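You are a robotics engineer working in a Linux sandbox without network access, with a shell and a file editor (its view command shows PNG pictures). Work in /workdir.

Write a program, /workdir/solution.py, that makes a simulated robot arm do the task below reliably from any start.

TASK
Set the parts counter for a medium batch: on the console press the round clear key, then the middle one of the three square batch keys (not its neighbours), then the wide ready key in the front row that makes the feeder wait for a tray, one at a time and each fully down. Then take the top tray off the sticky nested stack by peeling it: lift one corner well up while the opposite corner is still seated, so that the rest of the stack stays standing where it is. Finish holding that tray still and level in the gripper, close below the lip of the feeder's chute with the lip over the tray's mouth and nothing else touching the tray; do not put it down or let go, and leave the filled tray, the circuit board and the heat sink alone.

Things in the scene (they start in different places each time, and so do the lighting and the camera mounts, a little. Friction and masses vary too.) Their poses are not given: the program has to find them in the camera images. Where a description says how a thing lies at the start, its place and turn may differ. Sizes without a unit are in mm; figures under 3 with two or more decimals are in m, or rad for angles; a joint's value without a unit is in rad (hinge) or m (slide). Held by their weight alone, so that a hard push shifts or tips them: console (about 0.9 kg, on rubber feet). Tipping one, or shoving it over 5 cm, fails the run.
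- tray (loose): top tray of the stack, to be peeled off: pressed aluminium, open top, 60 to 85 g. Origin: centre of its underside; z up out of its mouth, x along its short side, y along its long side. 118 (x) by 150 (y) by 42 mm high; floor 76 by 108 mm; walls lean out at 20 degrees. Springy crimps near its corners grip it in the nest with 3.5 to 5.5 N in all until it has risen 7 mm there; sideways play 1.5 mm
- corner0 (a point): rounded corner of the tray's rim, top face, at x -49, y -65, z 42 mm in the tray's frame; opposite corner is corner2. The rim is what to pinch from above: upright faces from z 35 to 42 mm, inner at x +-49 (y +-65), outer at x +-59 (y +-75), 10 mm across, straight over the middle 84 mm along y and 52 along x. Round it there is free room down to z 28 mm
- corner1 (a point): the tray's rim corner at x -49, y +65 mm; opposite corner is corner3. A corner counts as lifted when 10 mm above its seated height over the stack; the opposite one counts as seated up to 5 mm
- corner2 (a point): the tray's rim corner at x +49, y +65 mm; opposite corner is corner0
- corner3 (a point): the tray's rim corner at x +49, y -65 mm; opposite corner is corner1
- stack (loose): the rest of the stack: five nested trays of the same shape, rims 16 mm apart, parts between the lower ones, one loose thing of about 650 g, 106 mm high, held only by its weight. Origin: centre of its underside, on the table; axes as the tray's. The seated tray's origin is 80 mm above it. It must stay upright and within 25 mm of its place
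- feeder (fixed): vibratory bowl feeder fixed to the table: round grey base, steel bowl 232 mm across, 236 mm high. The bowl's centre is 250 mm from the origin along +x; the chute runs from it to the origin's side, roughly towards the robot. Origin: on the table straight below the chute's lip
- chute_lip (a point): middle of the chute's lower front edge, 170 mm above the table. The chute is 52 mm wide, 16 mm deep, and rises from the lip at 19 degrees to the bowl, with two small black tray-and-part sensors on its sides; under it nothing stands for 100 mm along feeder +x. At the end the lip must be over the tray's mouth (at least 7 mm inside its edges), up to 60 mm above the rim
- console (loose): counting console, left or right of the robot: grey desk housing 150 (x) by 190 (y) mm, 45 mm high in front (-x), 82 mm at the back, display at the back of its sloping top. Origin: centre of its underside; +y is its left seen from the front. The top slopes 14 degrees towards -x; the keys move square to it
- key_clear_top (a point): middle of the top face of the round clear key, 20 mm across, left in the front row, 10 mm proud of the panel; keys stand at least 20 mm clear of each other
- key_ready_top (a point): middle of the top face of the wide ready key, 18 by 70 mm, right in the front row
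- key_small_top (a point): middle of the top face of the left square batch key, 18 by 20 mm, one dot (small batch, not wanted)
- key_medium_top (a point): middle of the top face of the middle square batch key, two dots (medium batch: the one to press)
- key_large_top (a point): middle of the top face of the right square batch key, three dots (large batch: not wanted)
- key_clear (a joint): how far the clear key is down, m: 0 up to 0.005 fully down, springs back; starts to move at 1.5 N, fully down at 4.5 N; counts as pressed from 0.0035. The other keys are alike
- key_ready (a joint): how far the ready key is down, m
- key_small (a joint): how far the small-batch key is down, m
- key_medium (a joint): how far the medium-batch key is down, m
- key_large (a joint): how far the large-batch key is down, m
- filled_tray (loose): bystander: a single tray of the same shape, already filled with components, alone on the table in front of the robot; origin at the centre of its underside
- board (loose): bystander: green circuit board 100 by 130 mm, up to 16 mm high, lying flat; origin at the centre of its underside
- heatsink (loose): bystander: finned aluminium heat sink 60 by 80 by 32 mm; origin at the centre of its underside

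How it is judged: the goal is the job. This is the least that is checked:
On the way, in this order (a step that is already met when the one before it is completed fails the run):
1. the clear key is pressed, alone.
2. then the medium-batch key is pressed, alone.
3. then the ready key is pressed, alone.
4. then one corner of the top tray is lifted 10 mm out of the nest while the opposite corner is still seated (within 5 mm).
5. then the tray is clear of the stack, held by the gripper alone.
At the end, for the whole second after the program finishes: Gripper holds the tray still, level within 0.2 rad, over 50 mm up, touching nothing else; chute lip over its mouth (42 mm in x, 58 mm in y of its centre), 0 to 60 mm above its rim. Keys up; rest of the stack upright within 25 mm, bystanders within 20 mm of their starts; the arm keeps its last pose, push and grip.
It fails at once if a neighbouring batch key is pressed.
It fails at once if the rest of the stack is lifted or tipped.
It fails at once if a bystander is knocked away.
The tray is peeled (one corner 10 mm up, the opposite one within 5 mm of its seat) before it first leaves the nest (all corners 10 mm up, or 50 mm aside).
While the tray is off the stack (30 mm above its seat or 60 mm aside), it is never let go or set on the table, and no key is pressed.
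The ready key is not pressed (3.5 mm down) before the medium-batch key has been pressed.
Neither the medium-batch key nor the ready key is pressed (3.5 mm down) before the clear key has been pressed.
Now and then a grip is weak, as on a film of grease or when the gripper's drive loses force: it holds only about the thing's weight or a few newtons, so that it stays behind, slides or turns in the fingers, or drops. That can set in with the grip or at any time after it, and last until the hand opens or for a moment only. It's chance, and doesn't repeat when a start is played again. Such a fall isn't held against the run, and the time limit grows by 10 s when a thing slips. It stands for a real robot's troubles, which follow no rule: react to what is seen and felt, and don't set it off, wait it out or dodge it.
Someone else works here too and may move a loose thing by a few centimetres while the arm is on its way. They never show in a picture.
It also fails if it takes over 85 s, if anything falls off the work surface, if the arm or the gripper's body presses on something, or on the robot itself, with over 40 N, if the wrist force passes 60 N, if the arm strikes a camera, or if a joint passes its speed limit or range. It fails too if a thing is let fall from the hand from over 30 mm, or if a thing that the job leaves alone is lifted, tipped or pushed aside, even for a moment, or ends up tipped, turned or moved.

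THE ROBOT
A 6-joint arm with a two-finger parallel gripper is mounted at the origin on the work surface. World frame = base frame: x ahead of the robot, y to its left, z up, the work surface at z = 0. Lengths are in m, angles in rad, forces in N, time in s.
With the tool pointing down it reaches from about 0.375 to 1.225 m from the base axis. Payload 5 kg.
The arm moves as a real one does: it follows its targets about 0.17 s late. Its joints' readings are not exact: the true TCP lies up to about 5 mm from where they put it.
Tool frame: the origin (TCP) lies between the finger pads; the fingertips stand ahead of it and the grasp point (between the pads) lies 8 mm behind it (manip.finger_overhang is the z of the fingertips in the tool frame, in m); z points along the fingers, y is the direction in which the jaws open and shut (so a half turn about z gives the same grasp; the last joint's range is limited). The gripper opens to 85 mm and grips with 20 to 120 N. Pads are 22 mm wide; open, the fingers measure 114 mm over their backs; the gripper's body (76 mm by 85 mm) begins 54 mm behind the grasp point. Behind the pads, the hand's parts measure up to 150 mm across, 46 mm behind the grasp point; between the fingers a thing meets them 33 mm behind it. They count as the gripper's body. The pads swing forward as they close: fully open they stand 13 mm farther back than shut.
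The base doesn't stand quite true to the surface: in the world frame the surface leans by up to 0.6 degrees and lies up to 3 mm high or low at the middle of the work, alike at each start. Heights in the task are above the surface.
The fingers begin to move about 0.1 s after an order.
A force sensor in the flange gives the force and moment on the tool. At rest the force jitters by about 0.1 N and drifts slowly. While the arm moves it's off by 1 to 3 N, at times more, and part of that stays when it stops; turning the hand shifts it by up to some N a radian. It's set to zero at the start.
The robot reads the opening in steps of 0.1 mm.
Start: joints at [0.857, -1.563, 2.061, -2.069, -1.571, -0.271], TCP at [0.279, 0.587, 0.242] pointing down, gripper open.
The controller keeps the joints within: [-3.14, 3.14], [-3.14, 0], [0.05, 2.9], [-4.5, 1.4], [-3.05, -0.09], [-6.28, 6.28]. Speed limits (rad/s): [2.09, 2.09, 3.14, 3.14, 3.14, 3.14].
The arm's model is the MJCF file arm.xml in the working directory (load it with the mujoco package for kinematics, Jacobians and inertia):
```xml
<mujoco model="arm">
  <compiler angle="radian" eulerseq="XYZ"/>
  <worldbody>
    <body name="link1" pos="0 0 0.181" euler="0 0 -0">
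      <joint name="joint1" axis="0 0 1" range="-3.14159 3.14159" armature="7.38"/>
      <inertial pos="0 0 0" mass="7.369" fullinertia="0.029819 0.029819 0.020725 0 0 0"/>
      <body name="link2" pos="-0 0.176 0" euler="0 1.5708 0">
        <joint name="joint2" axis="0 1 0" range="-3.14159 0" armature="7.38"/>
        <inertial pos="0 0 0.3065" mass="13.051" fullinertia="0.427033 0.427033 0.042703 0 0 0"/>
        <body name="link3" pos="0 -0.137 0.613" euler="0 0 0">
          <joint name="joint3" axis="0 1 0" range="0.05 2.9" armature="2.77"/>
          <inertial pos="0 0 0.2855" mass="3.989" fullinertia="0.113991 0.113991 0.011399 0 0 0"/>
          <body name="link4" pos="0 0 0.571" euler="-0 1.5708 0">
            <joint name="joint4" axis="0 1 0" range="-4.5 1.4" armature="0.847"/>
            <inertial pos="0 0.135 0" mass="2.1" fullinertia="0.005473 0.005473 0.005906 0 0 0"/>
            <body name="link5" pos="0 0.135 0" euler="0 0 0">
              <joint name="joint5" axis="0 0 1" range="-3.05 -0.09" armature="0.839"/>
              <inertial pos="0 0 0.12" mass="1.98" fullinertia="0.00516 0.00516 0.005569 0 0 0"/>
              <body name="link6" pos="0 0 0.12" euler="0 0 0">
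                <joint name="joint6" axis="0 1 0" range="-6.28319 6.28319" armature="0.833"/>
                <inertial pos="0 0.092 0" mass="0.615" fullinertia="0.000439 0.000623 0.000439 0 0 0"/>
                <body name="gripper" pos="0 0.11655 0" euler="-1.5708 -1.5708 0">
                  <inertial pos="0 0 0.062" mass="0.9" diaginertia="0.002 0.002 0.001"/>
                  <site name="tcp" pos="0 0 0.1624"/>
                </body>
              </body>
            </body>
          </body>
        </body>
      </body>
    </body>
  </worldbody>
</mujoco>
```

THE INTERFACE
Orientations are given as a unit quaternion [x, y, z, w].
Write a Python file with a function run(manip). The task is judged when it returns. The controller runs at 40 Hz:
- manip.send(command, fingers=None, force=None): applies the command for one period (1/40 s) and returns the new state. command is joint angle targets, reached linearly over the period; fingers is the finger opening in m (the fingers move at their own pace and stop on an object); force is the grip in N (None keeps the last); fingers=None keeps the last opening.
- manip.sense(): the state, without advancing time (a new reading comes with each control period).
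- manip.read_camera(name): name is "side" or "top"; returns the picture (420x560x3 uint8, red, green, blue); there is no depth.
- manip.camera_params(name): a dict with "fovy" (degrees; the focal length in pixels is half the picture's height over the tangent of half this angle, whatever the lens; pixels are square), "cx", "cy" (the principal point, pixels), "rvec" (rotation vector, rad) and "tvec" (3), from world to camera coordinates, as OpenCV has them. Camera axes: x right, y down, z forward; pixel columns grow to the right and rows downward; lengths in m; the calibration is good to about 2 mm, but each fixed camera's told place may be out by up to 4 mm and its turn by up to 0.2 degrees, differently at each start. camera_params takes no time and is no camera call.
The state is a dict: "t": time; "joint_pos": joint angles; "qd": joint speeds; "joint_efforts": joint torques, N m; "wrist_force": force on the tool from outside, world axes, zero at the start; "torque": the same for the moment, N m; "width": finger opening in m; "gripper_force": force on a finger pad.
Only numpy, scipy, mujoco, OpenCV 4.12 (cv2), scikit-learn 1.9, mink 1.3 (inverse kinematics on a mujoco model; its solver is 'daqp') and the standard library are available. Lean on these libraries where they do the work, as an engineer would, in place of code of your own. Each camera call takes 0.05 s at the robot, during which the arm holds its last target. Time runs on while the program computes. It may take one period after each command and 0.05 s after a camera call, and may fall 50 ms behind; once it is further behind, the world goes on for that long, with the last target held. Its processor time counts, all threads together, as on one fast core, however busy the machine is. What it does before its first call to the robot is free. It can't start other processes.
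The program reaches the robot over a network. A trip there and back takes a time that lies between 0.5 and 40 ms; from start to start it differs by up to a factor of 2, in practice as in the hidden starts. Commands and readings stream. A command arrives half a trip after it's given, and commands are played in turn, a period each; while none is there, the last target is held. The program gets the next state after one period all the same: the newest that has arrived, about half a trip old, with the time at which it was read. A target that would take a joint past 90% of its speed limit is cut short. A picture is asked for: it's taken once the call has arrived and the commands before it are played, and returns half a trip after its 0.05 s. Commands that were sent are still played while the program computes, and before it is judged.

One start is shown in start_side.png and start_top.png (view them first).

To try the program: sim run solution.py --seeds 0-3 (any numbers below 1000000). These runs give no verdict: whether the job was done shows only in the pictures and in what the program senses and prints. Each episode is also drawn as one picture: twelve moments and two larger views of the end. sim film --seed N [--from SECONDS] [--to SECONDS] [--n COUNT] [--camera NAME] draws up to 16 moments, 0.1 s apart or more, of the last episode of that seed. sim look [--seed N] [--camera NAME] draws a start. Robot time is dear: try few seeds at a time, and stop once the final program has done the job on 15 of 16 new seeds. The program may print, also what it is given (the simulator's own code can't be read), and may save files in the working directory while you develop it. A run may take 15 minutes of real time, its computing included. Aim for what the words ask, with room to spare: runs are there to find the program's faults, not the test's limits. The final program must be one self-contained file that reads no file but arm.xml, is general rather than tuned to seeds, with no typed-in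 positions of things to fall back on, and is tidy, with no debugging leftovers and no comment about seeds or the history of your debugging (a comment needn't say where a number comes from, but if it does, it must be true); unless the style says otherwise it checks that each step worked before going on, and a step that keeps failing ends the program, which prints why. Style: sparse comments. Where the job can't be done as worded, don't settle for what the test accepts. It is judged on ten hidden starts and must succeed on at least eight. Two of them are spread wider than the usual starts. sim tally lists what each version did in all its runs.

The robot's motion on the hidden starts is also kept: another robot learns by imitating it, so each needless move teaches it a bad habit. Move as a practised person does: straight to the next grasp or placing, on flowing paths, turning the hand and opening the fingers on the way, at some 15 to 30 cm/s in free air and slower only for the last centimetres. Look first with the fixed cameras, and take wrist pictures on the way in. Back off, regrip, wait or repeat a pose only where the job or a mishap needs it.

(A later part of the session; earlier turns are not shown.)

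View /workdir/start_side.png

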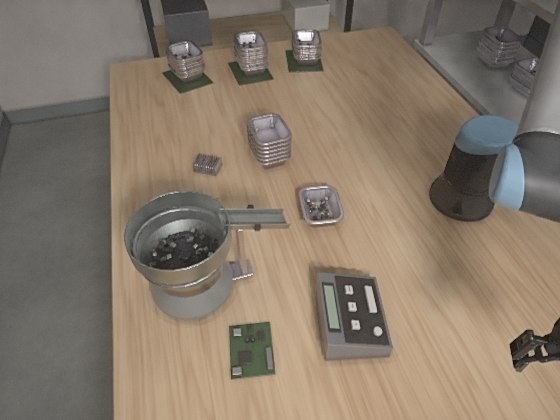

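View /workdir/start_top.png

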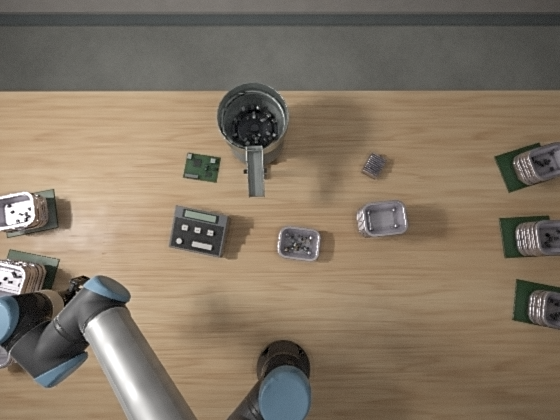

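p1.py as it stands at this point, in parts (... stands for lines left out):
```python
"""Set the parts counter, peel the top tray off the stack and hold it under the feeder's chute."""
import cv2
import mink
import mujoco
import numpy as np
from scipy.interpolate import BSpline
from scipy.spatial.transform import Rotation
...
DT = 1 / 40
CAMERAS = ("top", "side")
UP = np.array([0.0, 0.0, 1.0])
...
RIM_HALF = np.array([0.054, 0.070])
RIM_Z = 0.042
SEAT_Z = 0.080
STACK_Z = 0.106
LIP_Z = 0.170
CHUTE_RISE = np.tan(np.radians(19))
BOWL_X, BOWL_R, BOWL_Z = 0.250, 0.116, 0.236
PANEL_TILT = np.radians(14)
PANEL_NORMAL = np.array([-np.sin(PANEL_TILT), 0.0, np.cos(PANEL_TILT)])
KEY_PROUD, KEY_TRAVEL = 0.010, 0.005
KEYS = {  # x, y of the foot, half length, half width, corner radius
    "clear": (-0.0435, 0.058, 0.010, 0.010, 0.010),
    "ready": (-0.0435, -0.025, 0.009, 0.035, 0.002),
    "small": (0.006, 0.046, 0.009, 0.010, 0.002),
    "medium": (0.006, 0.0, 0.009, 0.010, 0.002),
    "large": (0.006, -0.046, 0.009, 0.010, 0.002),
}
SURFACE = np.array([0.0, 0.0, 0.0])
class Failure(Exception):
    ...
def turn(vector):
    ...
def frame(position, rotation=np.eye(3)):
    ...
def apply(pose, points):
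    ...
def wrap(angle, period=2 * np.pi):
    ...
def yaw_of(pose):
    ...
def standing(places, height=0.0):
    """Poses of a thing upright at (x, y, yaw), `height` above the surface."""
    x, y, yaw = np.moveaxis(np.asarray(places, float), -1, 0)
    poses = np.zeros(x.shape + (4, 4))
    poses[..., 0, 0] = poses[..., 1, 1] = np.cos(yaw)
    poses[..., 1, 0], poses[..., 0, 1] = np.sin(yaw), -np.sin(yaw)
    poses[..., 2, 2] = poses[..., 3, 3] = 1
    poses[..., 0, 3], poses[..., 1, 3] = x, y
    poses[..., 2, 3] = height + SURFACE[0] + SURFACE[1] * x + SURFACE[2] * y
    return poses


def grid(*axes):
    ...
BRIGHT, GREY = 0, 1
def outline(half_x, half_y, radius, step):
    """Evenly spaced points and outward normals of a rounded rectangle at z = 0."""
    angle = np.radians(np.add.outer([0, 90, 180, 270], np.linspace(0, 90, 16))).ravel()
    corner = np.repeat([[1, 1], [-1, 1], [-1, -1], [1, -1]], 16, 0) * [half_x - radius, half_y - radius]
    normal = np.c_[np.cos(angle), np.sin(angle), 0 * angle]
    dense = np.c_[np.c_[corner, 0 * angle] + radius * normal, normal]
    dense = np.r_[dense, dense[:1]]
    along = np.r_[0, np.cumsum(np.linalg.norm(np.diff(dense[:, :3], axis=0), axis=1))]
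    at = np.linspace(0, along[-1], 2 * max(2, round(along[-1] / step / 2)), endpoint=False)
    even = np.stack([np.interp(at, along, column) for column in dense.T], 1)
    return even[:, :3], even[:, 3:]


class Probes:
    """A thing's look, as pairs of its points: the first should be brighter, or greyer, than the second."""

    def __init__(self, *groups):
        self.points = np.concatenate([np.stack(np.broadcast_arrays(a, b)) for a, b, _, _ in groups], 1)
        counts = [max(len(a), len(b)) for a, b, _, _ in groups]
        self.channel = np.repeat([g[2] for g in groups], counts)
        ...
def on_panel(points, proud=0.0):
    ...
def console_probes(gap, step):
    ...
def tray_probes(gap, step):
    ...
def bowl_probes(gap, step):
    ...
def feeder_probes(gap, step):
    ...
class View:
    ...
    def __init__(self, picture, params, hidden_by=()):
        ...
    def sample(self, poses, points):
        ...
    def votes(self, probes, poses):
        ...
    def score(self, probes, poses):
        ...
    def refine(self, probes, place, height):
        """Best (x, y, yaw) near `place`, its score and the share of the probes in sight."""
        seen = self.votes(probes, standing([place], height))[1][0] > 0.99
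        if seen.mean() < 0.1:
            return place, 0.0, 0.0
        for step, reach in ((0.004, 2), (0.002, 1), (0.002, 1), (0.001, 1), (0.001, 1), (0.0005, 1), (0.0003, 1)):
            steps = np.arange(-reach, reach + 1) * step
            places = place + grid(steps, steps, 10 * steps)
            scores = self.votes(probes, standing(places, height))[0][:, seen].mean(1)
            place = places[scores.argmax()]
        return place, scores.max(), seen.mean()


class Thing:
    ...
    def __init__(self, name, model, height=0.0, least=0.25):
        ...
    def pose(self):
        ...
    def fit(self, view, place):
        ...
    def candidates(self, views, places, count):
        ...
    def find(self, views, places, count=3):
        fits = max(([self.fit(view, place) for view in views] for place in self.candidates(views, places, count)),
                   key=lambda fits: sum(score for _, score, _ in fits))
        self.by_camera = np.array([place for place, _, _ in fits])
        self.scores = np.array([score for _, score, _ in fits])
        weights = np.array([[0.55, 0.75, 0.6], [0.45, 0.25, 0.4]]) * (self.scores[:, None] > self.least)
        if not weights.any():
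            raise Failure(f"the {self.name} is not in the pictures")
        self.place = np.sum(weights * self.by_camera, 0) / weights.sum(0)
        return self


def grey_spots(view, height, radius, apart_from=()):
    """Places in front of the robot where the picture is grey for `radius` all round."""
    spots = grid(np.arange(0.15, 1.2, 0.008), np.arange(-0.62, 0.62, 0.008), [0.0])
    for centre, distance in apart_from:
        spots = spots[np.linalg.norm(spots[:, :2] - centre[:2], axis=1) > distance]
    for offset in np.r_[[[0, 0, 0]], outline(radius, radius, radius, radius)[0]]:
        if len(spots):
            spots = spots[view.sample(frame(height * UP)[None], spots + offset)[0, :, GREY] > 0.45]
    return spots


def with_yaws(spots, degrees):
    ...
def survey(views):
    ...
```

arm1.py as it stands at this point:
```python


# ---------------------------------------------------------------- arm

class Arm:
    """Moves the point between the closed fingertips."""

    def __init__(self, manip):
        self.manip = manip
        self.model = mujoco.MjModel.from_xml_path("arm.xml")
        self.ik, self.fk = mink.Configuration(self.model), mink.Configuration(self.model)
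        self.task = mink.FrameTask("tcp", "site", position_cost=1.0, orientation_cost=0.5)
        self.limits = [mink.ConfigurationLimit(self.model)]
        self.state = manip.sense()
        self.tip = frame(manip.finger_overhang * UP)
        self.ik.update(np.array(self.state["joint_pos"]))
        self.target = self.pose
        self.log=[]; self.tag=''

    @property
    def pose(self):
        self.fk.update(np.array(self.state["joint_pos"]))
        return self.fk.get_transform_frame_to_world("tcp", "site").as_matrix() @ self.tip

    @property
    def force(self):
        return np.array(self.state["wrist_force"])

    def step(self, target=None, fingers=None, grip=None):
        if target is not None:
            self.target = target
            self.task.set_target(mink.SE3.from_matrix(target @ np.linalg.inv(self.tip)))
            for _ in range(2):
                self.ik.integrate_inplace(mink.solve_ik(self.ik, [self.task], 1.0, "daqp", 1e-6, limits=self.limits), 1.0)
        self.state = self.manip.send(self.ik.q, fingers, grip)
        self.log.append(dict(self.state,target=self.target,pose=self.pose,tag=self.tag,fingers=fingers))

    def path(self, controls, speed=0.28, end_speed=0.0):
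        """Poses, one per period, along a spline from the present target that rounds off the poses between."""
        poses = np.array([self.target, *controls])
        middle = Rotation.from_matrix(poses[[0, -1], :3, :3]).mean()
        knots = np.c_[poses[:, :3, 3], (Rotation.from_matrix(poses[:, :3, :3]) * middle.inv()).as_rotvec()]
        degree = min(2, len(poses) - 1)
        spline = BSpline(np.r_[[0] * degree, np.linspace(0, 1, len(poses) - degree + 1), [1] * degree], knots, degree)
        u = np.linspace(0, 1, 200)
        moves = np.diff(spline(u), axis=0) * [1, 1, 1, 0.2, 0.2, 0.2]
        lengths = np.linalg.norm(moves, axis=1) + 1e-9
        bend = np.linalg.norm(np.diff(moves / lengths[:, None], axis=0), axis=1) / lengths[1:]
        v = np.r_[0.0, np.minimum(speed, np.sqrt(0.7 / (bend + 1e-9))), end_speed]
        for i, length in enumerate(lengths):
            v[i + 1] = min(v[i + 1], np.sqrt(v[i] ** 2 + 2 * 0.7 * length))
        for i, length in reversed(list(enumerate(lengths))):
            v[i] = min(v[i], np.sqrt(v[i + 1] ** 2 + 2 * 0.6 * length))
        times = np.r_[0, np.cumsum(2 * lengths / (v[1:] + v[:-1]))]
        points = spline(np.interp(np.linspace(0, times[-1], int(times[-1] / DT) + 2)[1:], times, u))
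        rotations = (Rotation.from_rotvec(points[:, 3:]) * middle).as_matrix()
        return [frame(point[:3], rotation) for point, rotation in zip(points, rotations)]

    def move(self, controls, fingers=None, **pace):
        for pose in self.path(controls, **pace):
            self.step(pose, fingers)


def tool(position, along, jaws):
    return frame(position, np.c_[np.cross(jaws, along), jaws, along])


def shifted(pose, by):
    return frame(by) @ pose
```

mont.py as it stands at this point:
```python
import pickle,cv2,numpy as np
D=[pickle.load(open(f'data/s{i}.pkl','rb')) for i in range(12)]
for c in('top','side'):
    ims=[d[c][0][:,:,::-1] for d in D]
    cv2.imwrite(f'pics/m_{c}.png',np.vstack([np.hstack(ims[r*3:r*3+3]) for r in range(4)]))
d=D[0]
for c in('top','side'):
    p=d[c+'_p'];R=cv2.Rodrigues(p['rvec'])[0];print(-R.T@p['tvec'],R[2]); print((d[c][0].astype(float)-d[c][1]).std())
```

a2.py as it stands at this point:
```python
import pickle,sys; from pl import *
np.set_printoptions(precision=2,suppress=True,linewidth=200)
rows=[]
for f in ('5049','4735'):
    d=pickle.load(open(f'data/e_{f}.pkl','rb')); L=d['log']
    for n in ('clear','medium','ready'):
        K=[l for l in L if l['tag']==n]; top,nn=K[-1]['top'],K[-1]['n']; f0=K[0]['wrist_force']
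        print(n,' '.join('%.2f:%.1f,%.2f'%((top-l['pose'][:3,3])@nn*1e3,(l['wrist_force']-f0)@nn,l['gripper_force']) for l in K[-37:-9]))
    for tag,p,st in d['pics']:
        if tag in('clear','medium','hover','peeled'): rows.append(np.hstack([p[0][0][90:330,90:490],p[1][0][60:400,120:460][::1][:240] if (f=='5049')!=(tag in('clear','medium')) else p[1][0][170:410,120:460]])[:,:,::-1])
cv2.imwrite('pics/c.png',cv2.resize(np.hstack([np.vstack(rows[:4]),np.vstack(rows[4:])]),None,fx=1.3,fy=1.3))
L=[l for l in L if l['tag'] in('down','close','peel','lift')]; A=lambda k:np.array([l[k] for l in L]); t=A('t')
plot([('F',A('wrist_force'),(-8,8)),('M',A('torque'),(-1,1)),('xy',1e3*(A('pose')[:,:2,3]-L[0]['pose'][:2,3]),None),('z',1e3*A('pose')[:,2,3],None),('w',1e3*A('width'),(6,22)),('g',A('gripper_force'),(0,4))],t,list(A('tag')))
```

```bash
cd /workdir; cat > solution.py <<'E'
"""Set the parts counter, peel the top tray off the stack and hold it under the feeder's chute."""
import cv2
import mink
import mujoco
import numpy as np
from scipy.interpolate import BSpline
from scipy.spatial.transform import Rotation

cv2.setNumThreads(1)

DT = 1 / 40
CAMERAS = ("top", "side")
UP = np.array([0.0, 0.0, 1.0])
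SURFACE_LEAN = np.array([0.0, 0.0])

# Shapes, each in its thing's own frame.
RIM_HALF = np.array([0.054, 0.070])  # to the middle of the rim
RIM_Z, RIM_WIDTH = 0.042, 0.010
SEAT_Z, STACK_Z = 0.080, 0.106
LIP_Z, CHUTE_TILT = 0.170, np.radians(19)
BOWL_X, BOWL_R, BOWL_Z = 0.250, 0.116, 0.236
PANEL_TILT = np.radians(14)
PANEL_NORMAL = np.array([-np.sin(PANEL_TILT), 0.0, np.cos(PANEL_TILT)])
KEY_PROUD, KEY_TRAVEL, KEY_FORCE, KEY_STIFFNESS = 0.010, 0.005, 4.5, 600.0
KEYS = {  # x and y on the panel, half sizes, corner radius
    "clear": (-0.0435, 0.058, 0.010, 0.010, 0.010),
    "ready": (-0.0435, -0.025, 0.009, 0.035, 0.002),
    "small": (0.006, 0.046, 0.009, 0.010, 0.002),
    "medium": (0.006, 0.0, 0.009, 0.010, 0.002),
    "large": (0.006, -0.046, 0.009, 0.010, 0.002),
}

OPENING, GRIP = 0.038, 60.0
PINCH_Z = 0.032  # fingertips, in the tray's frame
PEEL_SLOPES = (0.15, 0.09)  # across and along the pinched rim
LIP_GAP = 0.025


class Failure(Exception):
    pass


class Slip(Exception):
    pass


# ---------------------------------------------------------------- geometry

def turn(vector):
    return Rotation.from_rotvec(vector).as_matrix()


def frame(position, rotation=np.eye(3)):
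    pose = np.eye(4)
    pose[:3, :3], pose[:3, 3] = rotation, position
    return pose


def tool(position, along, jaws):
    return frame(position, np.c_[np.cross(jaws, along), jaws, along])


def shifted(pose, by):
    return frame(by) @ pose


def turned_about(point, vector):
    return frame(point, turn(vector)) @ frame(-point)


def apply(pose, points):
    return points @ pose[:3, :3].T + pose[:3, 3]


def grid(*axes):
    return np.stack(np.meshgrid(*axes, indexing="ij"), -1).reshape(-1, len(axes))


def standing(places, height=0.0):
    """Poses of a thing upright at (x, y, yaw), `height` above the surface."""
    x, y, yaw = np.moveaxis(np.asarray(places, float), -1, 0)
    poses = np.zeros(x.shape + (4, 4))
    poses[..., 0, 0] = poses[..., 1, 1] = np.cos(yaw)
    poses[..., 1, 0], poses[..., 0, 1] = np.sin(yaw), -np.sin(yaw)
    poses[..., 2, 2] = poses[..., 3, 3] = 1
    poses[..., 0, 3], poses[..., 1, 3] = x, y
    poses[..., 2, 3] = height + SURFACE_LEAN[0] * (x - 0.5) + SURFACE_LEAN[1] * y
    return poses


def outline(half_x, half_y, radius, step):
    """Evenly spaced points and outward normals of a rounded rectangle at z = 0."""
    angle = np.radians(np.add.outer([0, 90, 180, 270], np.linspace(0, 90, 16))).ravel()
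    corner = np.repeat([[1, 1], [-1, 1], [-1, -1], [1, -1]], 16, 0) * [half_x - radius, half_y - radius]
    normal = np.c_[np.cos(angle), np.sin(angle), 0 * angle]
    dense = np.c_[np.c_[corner, 0 * angle] + radius * normal, normal]
    dense = np.r_[dense, dense[:1]]
    along = np.r_[0, np.cumsum(np.linalg.norm(np.diff(dense[:, :3], axis=0), axis=1))]
    at = np.linspace(0, along[-1], 2 * max(2, round(along[-1] / step / 2)), endpoint=False)
    even = np.stack([np.interp(at, along, column) for column in dense.T], 1)
    return even[:, :3], even[:, 3:]


def on_panel(points, proud=0.0):
    return points + np.outer(0.0635 + points[:, 0] * np.tan(PANEL_TILT), UP) + proud * PANEL_NORMAL


# ---------------------------------------------------------------- vision

BRIGHT, GREY, SEEN = range(3)


class Probes:
    """A thing's look, as pairs of its points: the first should be brighter, or greyer, than the second."""

    def __init__(self, *groups):
        self.points = np.concatenate([np.stack(group[:2]) for group in groups], 1)
        counts = [len(group[0]) for group in groups]
        self.channel = np.repeat([group[2] for group in groups], counts)
        self.contrast = np.repeat([group[3] for group in groups], counts).astype(np.float32)


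def console_probes(gap, step):
    patches = [(*key, gap, 0.7 * KEY_PROUD) for key in KEYS.values()]
    patches.append((0.0535, 0.0, 0.012, 0.056, 0.001, gap, 0.0))  # display
    patches.append((-0.0175, 0.0, 0.051, 0.088, 0.001, -gap, 0.0))  # dark panel
    groups = []
    for x, y, half_x, half_y, radius, inward, proud in patches:
        edge, out = outline(half_x, half_y, radius, step if proud else 2 * step)
        edge = edge + [x, y, 0]
        groups.append((on_panel(edge - inward * out, proud), on_panel(edge + inward * out, proud), BRIGHT, 1.0))
    return Probes(*groups)


def tray_probes(gap, step):
    rim, out = outline(*RIM_HALF, 0.028, step)
    rim = rim + RIM_Z * UP
    edge = rim + RIM_WIDTH / 2 * out - 0.002 * UP
    return Probes((rim, rim - (0.004 + gap) * out, BRIGHT, 0.35), (edge - gap * out, edge + gap * out, GREY, 0.7))


def bowl_groups(gap, step):
    rim, out = outline(BOWL_R, BOWL_R, BOWL_R, step)
    rim = rim + BOWL_Z * UP
    return (rim - gap * out, rim + gap * out, GREY, 0.7), (rim, rim - gap * out, BRIGHT, 0.5)


def bowl_probes(gap, step):
    return Probes(*bowl_groups(gap, step))


def feeder_probes(gap, step):
    """Chute and bowl, about the bowl's axis."""
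    rise = np.tan(CHUTE_TILT)
    x, y = np.arange(0.004, 0.09, step), np.arange(-0.02, 0.021, step / 2)
    edge = np.r_[np.c_[x, 0 * x + 0.026], np.c_[x, 0 * x - 0.026], np.c_[0 * y, y]]
    out = np.repeat([[0, 1, 0], [0, -1, 0], [-1, 0, -rise]], [len(x), len(x), len(y)], 0)
    height = LIP_Z + edge[:, 0] * rise + np.where(edge[:, 0] > 0, 0.012, 0.002)
    edge = np.c_[edge, height] - [BOWL_X, 0, 0]
    return Probes((edge - gap * out, edge + gap * out, GREY, 0.7), *bowl_groups(gap, 4 * step))


class View:
    """One picture, as log brightness, greyness (0 on the table's wood) and what the arm leaves in sight."""

    def __init__(self, picture, params, arm_balls):
        rotation = cv2.Rodrigues(np.asarray(params["rvec"], float))[0]
        focal = picture.shape[0] / 2 / np.tan(np.radians(params["fovy"]) / 2)
        lens = np.array([[focal, 0, params["cx"]], [0, focal, params["cy"]], [0, 0, 1]])
        self.matrix = lens @ np.c_[rotation, params["tvec"]]
        red, green, blue = cv2.split(cv2.GaussianBlur(picture.astype(np.float32), (3, 3), 0.55) + 4)
        total = red + green + blue
        warmth = (red - blue) / total
        grey = np.clip(1 - warmth / np.percentile(warmth[::8, ::8], 75), 0, 1)
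        seen = np.ones(total.shape, np.float32)
        for *centre, radius in arm_balls:
            u, v, depth = self.matrix @ [*centre, 1]
            if depth > 0.1:
                cv2.circle(seen, (round(u / depth), round(v / depth)), round(focal * radius / depth) + 2, 0, -1)
        self.features = cv2.merge([cv2.log(total), grey.astype(np.float32), seen])

    def sample(self, poses, points):
        matrices = (self.matrix @ poses).astype(np.float32)
        pixels = matrices[:, :, :3] @ points.T.astype(np.float32) + matrices[:, :, 3:]
        return cv2.remap(self.features, pixels[:, 0] / pixels[:, 2], pixels[:, 1] / pixels[:, 2], cv2.INTER_LINEAR)

    def votes(self, probes, poses):
        """Agreement (-1 to 1) of each probe at each pose, and whether it is in sight."""
        a, b = (self.sample(poses, points) for points in probes.points)
        brighter = (a[..., BRIGHT] - b[..., BRIGHT]) * a[..., GREY] ** 2
        step = np.where(probes.channel == BRIGHT, brighter, a[..., GREY] - b[..., GREY])
        return np.tanh(step / probes.contrast), a[..., SEEN] + b[..., SEEN] > 1.98

    def score(self, probes, poses):
        scores = []
        for start in range(0, len(poses), 4000):
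            votes, seen = self.votes(probes, poses[start:start + 4000])
            scores.append(np.where(seen, votes, 0.15).mean(1))
        return np.concatenate(scores)

    def refine(self, probes, place, height):
        """Best (x, y, yaw) near `place`, its score and the share of the probes in sight."""
        seen = self.votes(probes, standing([place], height))[1][0]
        if seen.mean() < 0.15:
            return place, 0.0, 0.0
        for step, reach in ((0.004, 2), (0.002, 1), (0.002, 1), (0.001, 1), (0.001, 1), (0.0005, 1), (0.0003, 1)):
            steps = np.arange(-reach, reach + 1) * step
            places = place + grid(steps, steps, 10 * steps)
            scores = self.votes(probes, standing(places, height))[0][:, seen].mean(1)
            place = places[scores.argmax()]
        return place, scores.max(), seen.mean()

    def grey_spots(self, height, radius, apart_from=()):
        """Places in front of the robot where the picture is grey for `radius` all round."""
        spots = grid(np.arange(0.24, 1.2, 0.008), np.arange(-0.6, 0.6, 0.008), [0.0])
        for centre, distance in apart_from:
            spots = spots[np.linalg.norm(spots[:, :2] - centre[:2], axis=1) > distance]
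        for offset in np.r_[[[0, 0, 0]], outline(radius, radius, radius, radius)[0]]:
            if len(spots):
                spots = spots[self.sample(frame(height * UP)[None], spots + offset)[0, :, GREY] > 0.45]
        return spots


def with_yaws(spots, degrees):
    return (spots[:, None] + np.outer(np.radians(degrees), UP)).reshape(-1, 3)


class Thing:
    """Where something stands, as (x, y, yaw), from both cameras."""

    TRUST = np.array([[0.55, 0.75, 0.6], [0.45, 0.25, 0.4]])

    def __init__(self, name, model, least_score, height=0.0):
        self.name, self.least_score, self.height = name, least_score, height
        self.fine, self.coarse = model(0.003, 0.004), model(0.006, 0.018)
        self.bias = np.zeros((2, 3))

    @property
    def pose(self):
        return standing(self.place, self.height)

    def search(self, views, places, tries):
        """Each camera's fit, and the weight it deserves, at the most convincing of `places`."""
        if not len(places):
            raise Failure(f"the {self.name} is not in the pictures")
        rough = sum(view.score(self.coarse, standing(places + bias, self.height))
                    for view, bias in zip(views, self.bias))
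        fits = []
        for _ in range(tries):
            place = places[rough.argmax()]
            rough[np.linalg.norm(places[:, :2] - place[:2], axis=1) < 0.025] = -9
            fits.append([view.refine(self.fine, place + bias, self.height) for view, bias in zip(views, self.bias)])
        best = max(fits, key=lambda fit: sum(score * share for _, score, share in fit))
        found, self.scores, shares = (np.array(column) for column in zip(*best))
        weights = self.TRUST * (shares * (self.scores > self.least_score))[:, None]
        if not weights.any():
            raise Failure(f"the {self.name} is not in the pictures")
        return found, weights / weights.sum(0)

    def find(self, views, places, tries=3):
        found, weights = self.search(views, places, tries)
        self.place = np.sum(weights * found, 0)
        self.bias = (found - self.place) * (weights > 0)
        self.remember(views)
        return self

    def votes(self, view, camera):
        votes, seen = view.votes(self.fine, standing([self.place + self.bias[camera]], self.height))
        return votes[0], seen[0]

    def remember(self, views):
        self.look = [self.votes(view, camera) for camera, view in enumerate(views)]

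    def looks_the_same(self, view, camera):
        (before, seen_before), (now, seen_now) = self.look[camera], self.votes(view, camera)
        seen = seen_before & seen_now
        return seen.mean() > 0.3 and np.mean((now - before)[seen] ** 2) < 0.15 * np.mean(before[seen] ** 2)

    def follow(self, views):
        """Takes up a shift of a few centimetres; tells whether there was one."""
        steps = np.arange(-0.072, 0.073, 0.008)
        found, weights = self.search(views, self.place + grid(steps, steps, np.radians(np.arange(-24, 25, 8))), 2)
        place = np.sum(weights * (found - self.bias), 0)
        moved = np.linalg.norm((place - self.place) * [1, 1, 0.06]) > 0.004
        if moved:
            self.place = place
            self.remember(views)
        return moved


def survey(views):
    top = views[0]
    bowl = Thing("feeder's bowl", bowl_probes, 0.1).find(views, top.grey_spots(BOWL_Z, 0.08))
    feeder = Thing("feeder's chute", feeder_probes, 0.12)
    feeder.find(views, with_yaws(bowl.place[None] * [1, 1, 0], np.arange(-90, 90)), 1)
    spots = top.grey_spots(0.065, 0.06, [(feeder.place, 0.16)])
    console = Thing("console", console_probes, 0.15)
    console.find(views, with_yaws(spots[spots[:, 0] < 0.85], np.arange(-80, 81, 8)))
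    spots = top.grey_spots(SEAT_Z + RIM_Z, 0.04, [(feeder.place, 0.16), (console.place, 0.13)])
    stack = Thing("stack", tray_probes, 0.25, SEAT_Z)
    stack.find(views, with_yaws(spots[spots[:, 0] < 0.85], np.arange(-90, 90, 12)), 4)
    return console, stack, feeder


# ---------------------------------------------------------------- paths

def hand_balls(opening):
    """The hand as balls (x, y, z, radius), from the point between the fingertips."""
    finger = [(opening / 2 + 0.003, -0.011, 0.012), (opening / 2 + 0.008, -0.032, 0.016),
              (opening / 4 + 0.024, -0.055, 0.02), (opening / 8 + 0.04, -0.08, 0.026)]
    body = [(0, 0, z, 0.046) for z in (-0.11, -0.14, -0.17, -0.2)]
    return np.array([(0, side * y, z, radius) for y, z, radius in finger for side in (1, -1)] + body)


def tray_balls(tray_in_hand):
    points = np.r_[outline(0.059, 0.075, 0.033, 0.025)[0] + RIM_Z * UP, outline(0.038, 0.054, 0.012, 0.025)[0]]
    return np.c_[apply(tray_in_hand, points), np.zeros(len(points))]


def crowding(poses, balls, blocks, margin=0.025):
    """For each pose, a cost that climbs steeply as the balls come within `margin` of the blocks."""
    centres = poses[:, None, :3, 3] + balls[:, :3] @ poses[:, :3, :3].transpose(0, 2, 1)
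    cost = 0
    for pose, half, radius in blocks:
        beyond = np.abs(apply(np.linalg.inv(pose), centres)) - half
        sideways = np.linalg.norm(np.maximum(beyond[..., :2] + radius, 0), axis=-1) - radius
        distance = np.hypot(np.maximum(sideways, 0), np.maximum(beyond[..., 2], 0))
        distance += np.minimum(np.maximum(sideways, beyond[..., 2]), 0)
        cost = cost + (np.maximum(margin - (distance - balls[:, 3]).min(1), 0) / 0.01) ** 3
    return cost


class Path:
    """A spline from the first pose to the last that rounds off the poses between."""

    def __init__(self, poses):
        poses = np.array(poses)
        self.first = Rotation.from_matrix(poses[0, :3, :3])
        turns = (Rotation.from_matrix(poses[:, :3, :3]) * self.first.inv()).as_rotvec()
        degree = min(2, len(poses) - 1)
        knots = np.r_[[0] * degree, np.linspace(0, 1, len(poses) - degree + 1), [1] * degree]
        self.spline = BSpline(knots, np.c_[poses[:, :3, 3], turns], degree)

    def at(self, u):
        points = self.spline(u)
        poses = np.tile(np.eye(4), (len(u), 1, 1))
        poses[:, :3, :3] = (Rotation.from_rotvec(points[:, 3:]) * self.first).as_matrix()
        poses[:, :3, 3] = points[:, :3]
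        return poses

    def cost(self, balls, blocks):
        poses = self.at(np.linspace(0, 1, 36))
        return np.linalg.norm(np.diff(poses[:, :3, 3], axis=0), axis=1) @ (1 + crowding(poses[1:], balls, blocks))

    def timed(self, speed, end_speed=0.0, acceleration=0.6):
        """One pose per period. `speed` may be a function of the way gone."""
        u = np.linspace(0, 1, 200)
        moves = np.diff(self.spline(u), axis=0) * [1, 1, 1, 0.2, 0.2, 0.2]
        lengths = np.linalg.norm(moves, axis=1) + 1e-9
        bend = np.linalg.norm(np.diff(moves / lengths[:, None], axis=0), axis=1) / lengths[1:]
        limit = speed(np.cumsum(lengths)[:-1]) if callable(speed) else speed
        v = np.r_[0.0, np.minimum(limit, np.sqrt(acceleration / (bend + 1e-9))), end_speed]
        for i, length in enumerate(lengths):
            v[i + 1] = min(v[i + 1], np.sqrt(v[i] ** 2 + 2 * acceleration * length))
        for i, length in reversed(list(enumerate(lengths))):
            v[i] = min(v[i], np.sqrt(v[i + 1] ** 2 + 2 * acceleration * length))
        times = np.r_[0, np.cumsum(2 * lengths / (v[1:] + v[:-1]))]
        return self.at(np.interp(np.linspace(0, times[-1], int(times[-1] / DT) + 2)[1:], times, u))


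def between(a, b, share):
    return Path([a, b]).at([share])[0]


def at_height(pose, z):
    return shifted(pose, (z - pose[2, 3]) * UP)


# ---------------------------------------------------------------- arm

class Arm:
    """Moves the point between the closed fingertips."""

    def __init__(self, manip):
        self.manip = manip
        model = mujoco.MjModel.from_xml_path("arm.xml")
        self.commanded, self.measured = mink.Configuration(model), mink.Configuration(model)
        self.task = mink.FrameTask("tcp", "site", position_cost=1.0, orientation_cost=0.5)
        self.limits = [mink.ConfigurationLimit(model)]
        self.tip = frame(manip.finger_overhang * UP)
        self.holding = False
        self.take(manip.sense())
        self.commanded.update(self.measured.q)
        self.target = self.pose

    def take(self, state):
        self.measured.update(np.array(state["joint_pos"]))
        self.pose = self.measured.get_transform_frame_to_world("tcp", "site").as_matrix() @ self.tip
        self.time, self.width, self.pad_force = state["t"], state["width"], state["gripper_force"]
        self.force, self.torque = np.array(state["wrist_force"]), np.array(state["torque"])

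    def step(self, target=None, fingers=None, grip=None):
        if target is not None:
            self.target = target
            self.task.set_target(mink.SE3.from_matrix(target @ np.linalg.inv(self.tip)))
            for _ in range(2):
                velocity = mink.solve_ik(self.commanded, [self.task], 1.0, "daqp", 1e-6, limits=self.limits)
                self.commanded.integrate_inplace(velocity, 1.0)
        self.take(self.manip.send(self.commanded.q, fingers, grip))
        if self.holding and self.width < 0.003:
            raise Slip("the tray slipped out of the fingers")

    def follow(self, poses, fingers=None):
        for pose in poses:
            self.step(pose, fingers)

    def move(self, *poses, speed=0.2, fingers=None):
        self.follow(Path([self.target, *poses]).timed(speed), fingers)

    def wait(self, seconds, fingers=None):
        self.follow([None] * round(seconds / DT), fingers)

    def balls(self):
        hand = hand_balls(self.width)
        balls = [np.c_[apply(self.pose, hand[:, :3]), hand[:, 3]]]
        elbow, wrist1, wrist2, wrist3, flange = self.measured.data.xpos[3:8]
        for a, b, radius in ((wrist3, flange, 0.05), (wrist2, wrist3, 0.05), (wrist1, wrist2, 0.056),
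                             (elbow, wrist1, 0.056)):
            length = np.linalg.norm(b - a)
            centres = a + np.outer(np.arange(-0.03, length + 0.01, 0.02), (b - a) / length)
            balls.append(np.c_[centres, np.full(len(centres), radius)])
        return np.concatenate(balls)

    def view(self, camera):
        picture = self.manip.read_camera(CAMERAS[camera])
        self.take(self.manip.sense())
        return View(picture, self.manip.camera_params(CAMERAS[camera]), self.balls())

    def views(self):
        return [self.view(0), self.view(1)]


# ---------------------------------------------------------------- the job

class Job:
    def __init__(self, manip):
        self.arm = Arm(manip)
        self.console, self.stack, self.feeder = survey(self.arm.views())
        self.height_error = 0.0  # how much higher things are felt than they are reckoned to be

    @property
    def lip(self):
        """The feeder's frame, on the table below the lip."""
        return shifted(self.feeder.pose @ frame([-BOWL_X, 0, 0]), self.height_error * UP)

    def blocks(self, stack_height=SEAT_Z + RIM_Z):
        """The tall things, as (pose, half sizes, corner radius)."""
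        chute = self.lip @ frame(LIP_Z * UP, turn([0, -CHUTE_TILT, 0]))
        return [(chute @ frame([0.08, 0, 0.008]), (0.08, 0.026, 0.008), 0.0),
                (chute @ frame([0.07, 0, 0.008]), (0.015, 0.042, 0.012), 0.0),
                (self.lip @ frame([0.12, 0, 0]), (0.02, 0.025, 0.2), 0.0),
                (self.feeder.pose, (BOWL_R, BOWL_R, BOWL_Z), BOWL_R),
                (self.console.pose @ frame([0, 0, 0.043], turn([0, -PANEL_TILT, 0])), (0.078, 0.095, 0.025), 0.0),
                (standing(self.stack.place, self.height_error), (0.059, 0.075, stack_height), 0.03)]

    def travel(self, goal, opening, lift):
        """Rises by `lift`, passes the tall things by the shortest roomy way and comes down on `goal`."""
        start = self.arm.target
        head = [start, shifted(start, lift)] if np.any(lift) else [start]
        tail = [shifted(goal, -0.035 * goal[:3, 2]), goal]
        back = -self.lip[:3, 0]
        paths = [Path(head + tail)]
        for height, bow in grid([0.16, 0.2, 0.24, 0.28], [0.0, 0.06]):
            ways = [between(head[-1], tail[0], share) for share in (0.25, 0.8)]
            paths.append(Path(head + [shifted(at_height(way, max(height, way[2, 3])), bow * back) for way in ways] + tail))
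        balls, blocks = hand_balls(opening), self.blocks()
        poses = min(paths, key=lambda path: path.cost(balls, blocks) + 0.02 * (path is not paths[0])).timed(0.28, 0.02)
        self.arm.follow(poses[:len(poses) // 3])
        self.arm.follow(poses[len(poses) // 3:], opening)

    def has_moved(self, thing, camera=1):
        view = self.arm.view(camera)
        if thing.looks_the_same(view, camera):
            return False
        other = self.arm.view(1 - camera)
        moved = thing.follow([other, view] if camera else [view, other])
        if moved:
            print(f"the {thing.name} has been moved")
        return moved

    def key_pose(self, name):
        console = shifted(self.console.pose, self.height_error * UP)
        top = apply(console, on_panel(np.array([[*KEYS[name][:2], 0]]), KEY_PROUD))[0]
        normal = console[:3, :3] @ PANEL_NORMAL
        jaws = np.cross(console[:3, 1], normal)
        return tool(top, -normal, jaws * np.sign(jaws @ self.arm.target[:3, 1]))

    def hop(self, goal):
        up = -goal[:3, 2]
        self.arm.follow(Path([self.arm.target, shifted(self.arm.target, 0.032 * up), shifted(goal, 0.018 * up), goal])
                        .timed(0.2, 0.02))

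    def push_key(self, key):
        """Pushes until the key bottoms out. Gives the depth of the first touch, or None if no key was felt."""
        arm, down = self.arm, key[:3, 2]
        command, touch = (arm.target[:3, 3] - key[:3, 3]) @ down, None
        for _ in range(round(3.5 / DT)):
            depth, push = (arm.pose[:3, 3] - key[:3, 3]) @ down, 2 * arm.pad_force
            if touch is None and push > 0.6:
                touch = depth
            if push > KEY_FORCE + 1.2:
                if depth - touch > 0.7 * KEY_TRAVEL:
                    return depth - KEY_TRAVEL
                break
            if touch is None and depth > 0.007:
                break
            command += 0.02 * DT
            if touch is not None:
                command = min(command, depth + max(KEY_FORCE - push, 0) / KEY_STIFFNESS + 0.0005)
            arm.step(shifted(key, command * down))
        arm.step(shifted(arm.pose, -0.002 * down))
        return None

    def press(self, name, first):
        for attempt in range(4):
            key = self.key_pose(name)
            hover = shifted(key, -(0.014 if first or attempt else 0.008) * key[:3, 2])
            if first and not attempt:
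                self.travel(hover, 0.0, lift=0)
            else:
                self.hop(hover)
            if self.has_moved(self.console):
                continue
            touch = self.push_key(key)
            if touch is not None:
                self.height_error += touch * key[2, 2]
                print(f"{name} key pressed")
                return
            print(f"the {name} key was not felt")
        raise Failure(f"could not press the {name} key")

    def pinch_pose(self, tray):
        """The hand on the middle of a side of the rim that faces away from the feeder, long sides first."""
        options = []
        for axis, sign in grid([0, 1], [1, -1]):
            inward = sign * tray[:3, axis]
            jaws = inward * np.sign(inward @ self.arm.target[:3, 1])
            pose = tool(apply(tray, PINCH_Z * UP) - RIM_HALF[axis] * inward, -tray[:3, 2], jaws)
            crowded = crowding(pose[None], hand_balls(OPENING), self.blocks()[:-1])[0]
            options.append((np.arccos(np.clip(inward @ self.lip[:3, 0], -1, 1)) + 0.6 * axis + 0.2 * crowded, pose))
        return min(options, key=lambda option: option[0])[1]

    def close_on_rim(self):
        """Closes gently; when one pad touches first, the hand gives way so that the tray is not shoved."""
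        arm = self.arm
        jaws, fingers, torques = arm.target[:3, 1], OPENING, [arm.torque]
        while arm.pad_force < 0.12 and fingers > 0.002:
            fingers -= 0.028 * DT
            arm.step(fingers=fingers, grip=20.0)
            torques.append(arm.torque)
        spare = arm.width - RIM_WIDTH
        if spare > 0.0015:
            fingers, start = arm.width, arm.target
            arm.wait(2 * DT, fingers)
            side = np.sign((arm.torque - np.mean(torques[-8:][:5], 0)) @ np.cross(arm.target[:3, 2], -jaws) * -1)
            for share in np.linspace(0, 1, 7)[1:]:
                arm.step(shifted(start, share * side * spare / 2 * jaws), fingers)
        while fingers > 0.004:
            fingers -= 0.04 * DT
            arm.step(fingers=max(fingers, 0.0))
        for grip in np.linspace(20, GRIP, 8):
            arm.step(fingers=0.0, grip=grip)
        arm.wait(0.1)
        return 0.005 < arm.width < 0.012 and arm.pad_force > 5

    def pinch(self, pose):
        arm = self.arm
        for target in Path([arm.target, pose]).timed(0.045):
            arm.step(target, OPENING)
            if arm.pad_force > 0.3:
                arm.step(shifted(arm.pose, -0.003 * pose[:3, 2]))
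                raise Slip("a finger came down on something")
        if not self.close_on_rim():
            raise Slip("the fingers did not close on the rim")
        arm.holding = True

    def peel(self, tray):
        """Tilts the tray about one of the far corners, which stays in its seat."""
        arm, grasp = self.arm, self.arm.target
        across = (tray[:3, 3] - grasp[:3, 3]) * [1, 1, 0]
        across /= np.linalg.norm(across)
        along = np.cross(UP, across)
        along *= np.sign(along @ (tray[:3, 3] - self.lip[:3, 3]))
        corners = apply(tray, grid([-0.049, 0.049], [-0.065, 0.065], [RIM_Z]))
        pivot = corners[np.argmax(corners @ (across + along))]
        tilt = np.cross(UP, PEEL_SLOPES[0] * across + PEEL_SLOPES[1] * along)
        for phase in np.linspace(0, np.pi, round(1.3 / DT)):
            share = (1 - np.cos(phase)) / 2
            arm.step(shifted(turned_about(pivot, share * tilt) @ grasp, 0.0005 * share * UP))

    def serving_pose(self, tray_in_hand):
        """The hand's pose with the tray level below the lip, the hand in front and room left to the stack."""
        inward = -np.linalg.inv(tray_in_hand)[:3, 3]
        quarter = np.round(np.arctan2(inward[1], inward[0]) / (np.pi / 2)) * np.pi / 2
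        choices = grid([0.0, -0.014, 0.014, -0.028, 0.028], [LIP_GAP, 0.017])
        poses = np.array([self.lip @ frame([-0.010, aside, LIP_Z - gap - RIM_Z], turn(-quarter * UP))
                          for aside, gap in choices]) @ np.linalg.inv(tray_in_hand)
        cost = crowding(poses, tray_balls(tray_in_hand), self.blocks(STACK_Z)[-2:])
        return poses[np.argmin(cost + 20 * np.abs(choices[:, 0]) + 80 * (LIP_GAP - choices[:, 1]))]

    def carrying_path(self, grasp, tray_in_hand, rise):
        goal = self.serving_pose(tray_in_hand)
        back = -self.lip[:3, 0]
        head = [shifted(grasp, 0.7 * rise * UP), shifted(grasp, rise * UP)]
        balls, blocks = np.r_[hand_balls(RIM_WIDTH), tray_balls(tray_in_hand)], self.blocks(STACK_Z)
        routes = []
        for retreat, lead in grid([0.0, 0.06, 0.12, 0.18], [0.04, 0.09, 0.14, 0.19]):
            front = shifted(goal, lead * back)
            way = at_height(between(head[-1], front, 0.35), max(head[-1][2, 3], goal[2, 3]))
            routes.append([shifted(way, retreat * back), front, goal])
        return head + min(routes, key=lambda route: Path(head + route).cost(balls, blocks))

    def fetch_tray(self):
        arm = self.arm
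        lift = -0.04 * arm.target[:3, 2]
        for _ in range(4):
            tray = shifted(self.stack.pose, self.height_error * UP)
            pinch = self.pinch_pose(tray)
            self.travel(shifted(pinch, 0.028 * UP), OPENING, lift)
            if not self.has_moved(self.stack):
                break
            lift = 0
        self.pinch(pinch)
        tray = shifted(tray, arm.target[:3, 3] - pinch[:3, 3])
        in_hand = np.linalg.inv(arm.target) @ tray
        route = self.carrying_path(arm.target, in_hand, 0.055)
        self.peel(tray)
        print("tray peeled")
        arm.follow(Path([arm.target, *route]).timed(lambda gone: np.interp(gone, [0.02, 0.07], [0.06, 0.2])))
        arm.wait(0.3)
        arm.views()

    def run(self):
        self.press("clear", first=True)
        self.press("medium", first=False)
        self.press("ready", first=False)
        self.fetch_tray()


def run(manip):
    try:
        Job(manip).run()
    except (Failure, Slip) as failure:
        print(f"stopped: {failure}")
E
cat > harness.py <<'E'


import pickle, hashlib, sys, traceback
class _Rec:
    def __init__(s,m): s.m=m; s.log=[]; s.pics=[]; s.finger_overhang=m.finger_overhang; s.job=None
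    def sense(s): return s.m.sense()
    def camera_params(s,n): return s.m.camera_params(n)
    def tag(s):
        f=sys._getframe(2)
        while f and (f.f_code.co_name in('step','follow','wait','move','view','views','<listcomp>')): f=f.f_back
        return f.f_code.co_name
    def read_camera(s,n):
        p=s.m.read_camera(n); s.pics.append(dict(cam=n,pic=p,par=s.m.camera_params(n),state=s.m.sense(),tag=s.tag())); return p
    def send(s,c,f=None,g=None):
        st=s.m.send(c,f,g); s.log.append(dict(st,cmd=np.array(c),tag=s.tag(),fingers=f)); return st
_run=run; _print=print; _R=[]; _notes=[]
def print(*a): _print('%.1f'%_R[0].sense()['t'],*a)
def _spy(name,show):
    f=getattr(Job,name)
    def g(self,*a,**k):
        _R[0].job=self; t0=self.arm.target; r=f(self,*a,**k); _notes.append((name,_R[0].sense()['t'],a,r,t0,self.arm.target,self.height_error))
        if show: show(self,a,r,t0)
        return r
    setattr(Job,name,g)
_spy('close_on_rim',lambda s,a,r,t0:print('  centring %.1f mm, width %.1f, pad %.0f, dz %.1f'%(1e3*(s.arm.target-t0)[:3,3]@t0[:3,1],1e3*s.arm.width,s.arm.pad_force,1e3*s.height_error)))
_spy('push_key',None); _spy('serving_pose',None); _spy('peel',None)
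def run(manip):
    r=_Rec(manip); _R.append(r)
    h=hashlib.md5(np.array(manip.camera_params('top')['rvec']).tobytes()).hexdigest()[:4]
    try: _run(r)
    except Exception: _print(traceback.format_exc())
    finally:
        j=r.job; pl={k:getattr(j,k).place for k in('console','stack','feeder')} if j else {}
        _print('LOG',h,*[f'{k} {v.round(3)}' for k,v in pl.items()])
        pickle.dump(dict(log=r.log,pics=r.pics,notes=_notes,places=pl),open(f'data/r_{h}.pkl','wb'))
E
cat > go.sh <<'E'
#!/bin/bash
cd /workdir; cat solution.py harness.py $2 > dev_run.py; sim run dev_run.py --seeds $1 > last.txt 2>&1
python - <<'P'
import re,os
seed=None
for l in open('last.txt'):
    m=re.match(r'seed (\d+):',l)
    if m: seed=m[1]
    m=re.search(r'LOG (\w+)',l)
    if m: os.replace(f'data/r_{m[1]}.pkl',f'data/run{seed}.pkl')
P
grep -v "printed:\|key pressed\|drawn" last.txt | sed 's/  peaks.*limit)://'
E
chmod +x go.sh
python - <<'E'
s=open('/workdir/solution.py').read()
s=s.replace("np.cross(arm.target[:3, 2], -jaws) * -1)","np.cross(start[:3, 2], jaws))")
open('/workdir/solution.py','w').write(s)
E
cat > fake.py <<'E'
# kinematic stand-in, to catch plain errors and view plans before using the robot
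import pickle,sys,numpy as np,time,solution as S
class M:
    finger_overhang=.011
    def __init__(s,i): s.d=pickle.load(open(f'data/s{i}.pkl','rb')); s.s=dict(s.d['s']); s.Q=[]
    def sense(s): return s.s
    def read_camera(s,n): return s.d[n][0]
    def camera_params(s,n): return s.d[n+'_p']
    def send(s,c,f=None,g=None):
        s.s=dict(s.s,joint_pos=np.array(c),t=s.s['t']+.025,width=.01); s.Q.append(np.array(c)); return s.s
S.Job.push_key=lambda s,k:(s.arm.move(S.shifted(k,.005*k[:3,2]),speed=.02),0.)[1]
S.Job.close_on_rim=lambda s:True
S.Job.has_moved=lambda s,*a:False
import cv2
ims=[]
for i in range(12):
    m=M(i); t=time.process_time(); j=S.Job(m); t=time.process_time()-t
    P=[];st=j.arm.step
    def step(*a,**k): st(*a,**k); P.append((j.arm.pose,j.arm.holding))
    j.arm.step=step
    cp=j.carrying_path; keep={}
    def c2(g,ih,r): t=time.process_time(); o=cp(g,ih,r); keep.update(ih=ih,t=time.process_time()-t); return o
    j.carrying_path=c2
    j.run()
    poses=np.array([p for p,h in P]); H=np.array([h for p,h in P])
    cl=lambda po,b,bl:[round(1e3*(.1-.01*S.crowding(po,b,[x],.1).max()**(1/3))) for x in bl]
    n=np.argmax(H)+80
    print(i,'survey %.2f plan %.3f T %.1f'%(t,keep['t'],m.s['t']),'free',cl(poses[~H],S.hand_balls(.038),j.blocks()[:4]),'hand',cl(poses[H],S.hand_balls(.01),j.blocks(.106)[:4]),'tray',cl(poses[n:],S.tray_balls(keep['ih']),j.blocks(.106)),'qd %.2f'%(np.abs(np.diff(m.Q,axis=0)).max()*40))
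    row=[]
    for c in S.CAMERAS:
        v=S.View(m.d[c][0],m.d[c+'_p'],[]); q=poses[:,:,3]@v.matrix.T; im=m.d[c][0][:,:,::-1].copy()
        for (u,w),h in zip(q[:,:2]/q[:,2:],H): cv2.circle(im,(int(u),int(w)),1,(0,0,255) if h else (255,0,0),-1)
        row.append(im[60:330,100:460] if c=='top' else im[100:370,140:440])
    ims.append(np.hstack(row))
cv2.imwrite('pics/c.png',np.vstack([np.hstack(ims[3*r:3*r+3]) for r in range(4)]))
E
OPENBLAS_NUM_THREADS=1 python fake.py | grep -v "pressed\|peeled"
```

View /workdir/pics/c.png

```text
0 survey 1.69 plan 0.044 T 13.4 free [100, 100, 100, 100] hand [9, 43, 98, 100] tray [17, 39, 51, 85, 100, 19] qd 0.92
1 survey 1.05 plan 0.038 T 13.9 free [44, 76, 100, 100] hand [9, 43, 98, 100] tray [15, 39, 51, 85, 62, 22] qd 1.02
2 survey 0.60 plan 0.037 T 13.5 free [48, 84, 100, 100] hand [9, 43, 98, 100] tray [18, 39, 51, 85, 100, 22] qd 0.69
3 survey 0.43 plan 0.037 T 13.2 free [100, 100, 100, 100] hand [9, 43, 98, 100] tray [17, 39, 51, 85, 70, 21] qd 0.91
4 survey 0.19 plan 0.035 T 14.6 free [19, 57, 100, 100] hand [9, 43, 98, 100] tray [16, 39, 51, 85, 72, 22] qd 0.87
5 survey 0.23 plan 0.041 T 15.5 free [100, 100, 100, 100] hand [9, 43, 98, 100] tray [20, 39, 51, 85, 100, 22] qd 0.83
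6 survey 0.24 plan 0.045 T 15.2 free [100, 100, 100, 100] hand [9, 43, 98, 100] tray [17, 39, 51, 85, 100, 21] qd 0.86
7 survey 0.23 plan 0.039 T 14.3 free [100, 100, 100, 100] hand [9, 43, 98, 100] tray [16, 39, 51, 85, 60, 22] qd 0.97
8 survey 0.20 plan 0.039 T 15.6 free [100, 100, 100, 100] hand [9, 43, 98, 100] tray [20, 39, 51, 85, 100, 20] qd 0.89
9 survey 0.42 plan 0.033 T 15.7 free [100, 100, 100, 100] hand [9, 43, 98, 100] tray [19, 39, 51, 85, 100, 16] qd 1.14
10 survey 0.24 plan 0.037 T 14.2 free [72, 100, 100, 100] hand [9, 43, 98, 100] tray [16, 39, 51, 85, 100, 22] qd 1.00
11 survey 0.22 plan 0.035 T 15.0 free [23, 47, 100, 100] hand [9, 43, 98, 100] tray [13, 20, 50, 48, 100, 19] qd 0.85
```

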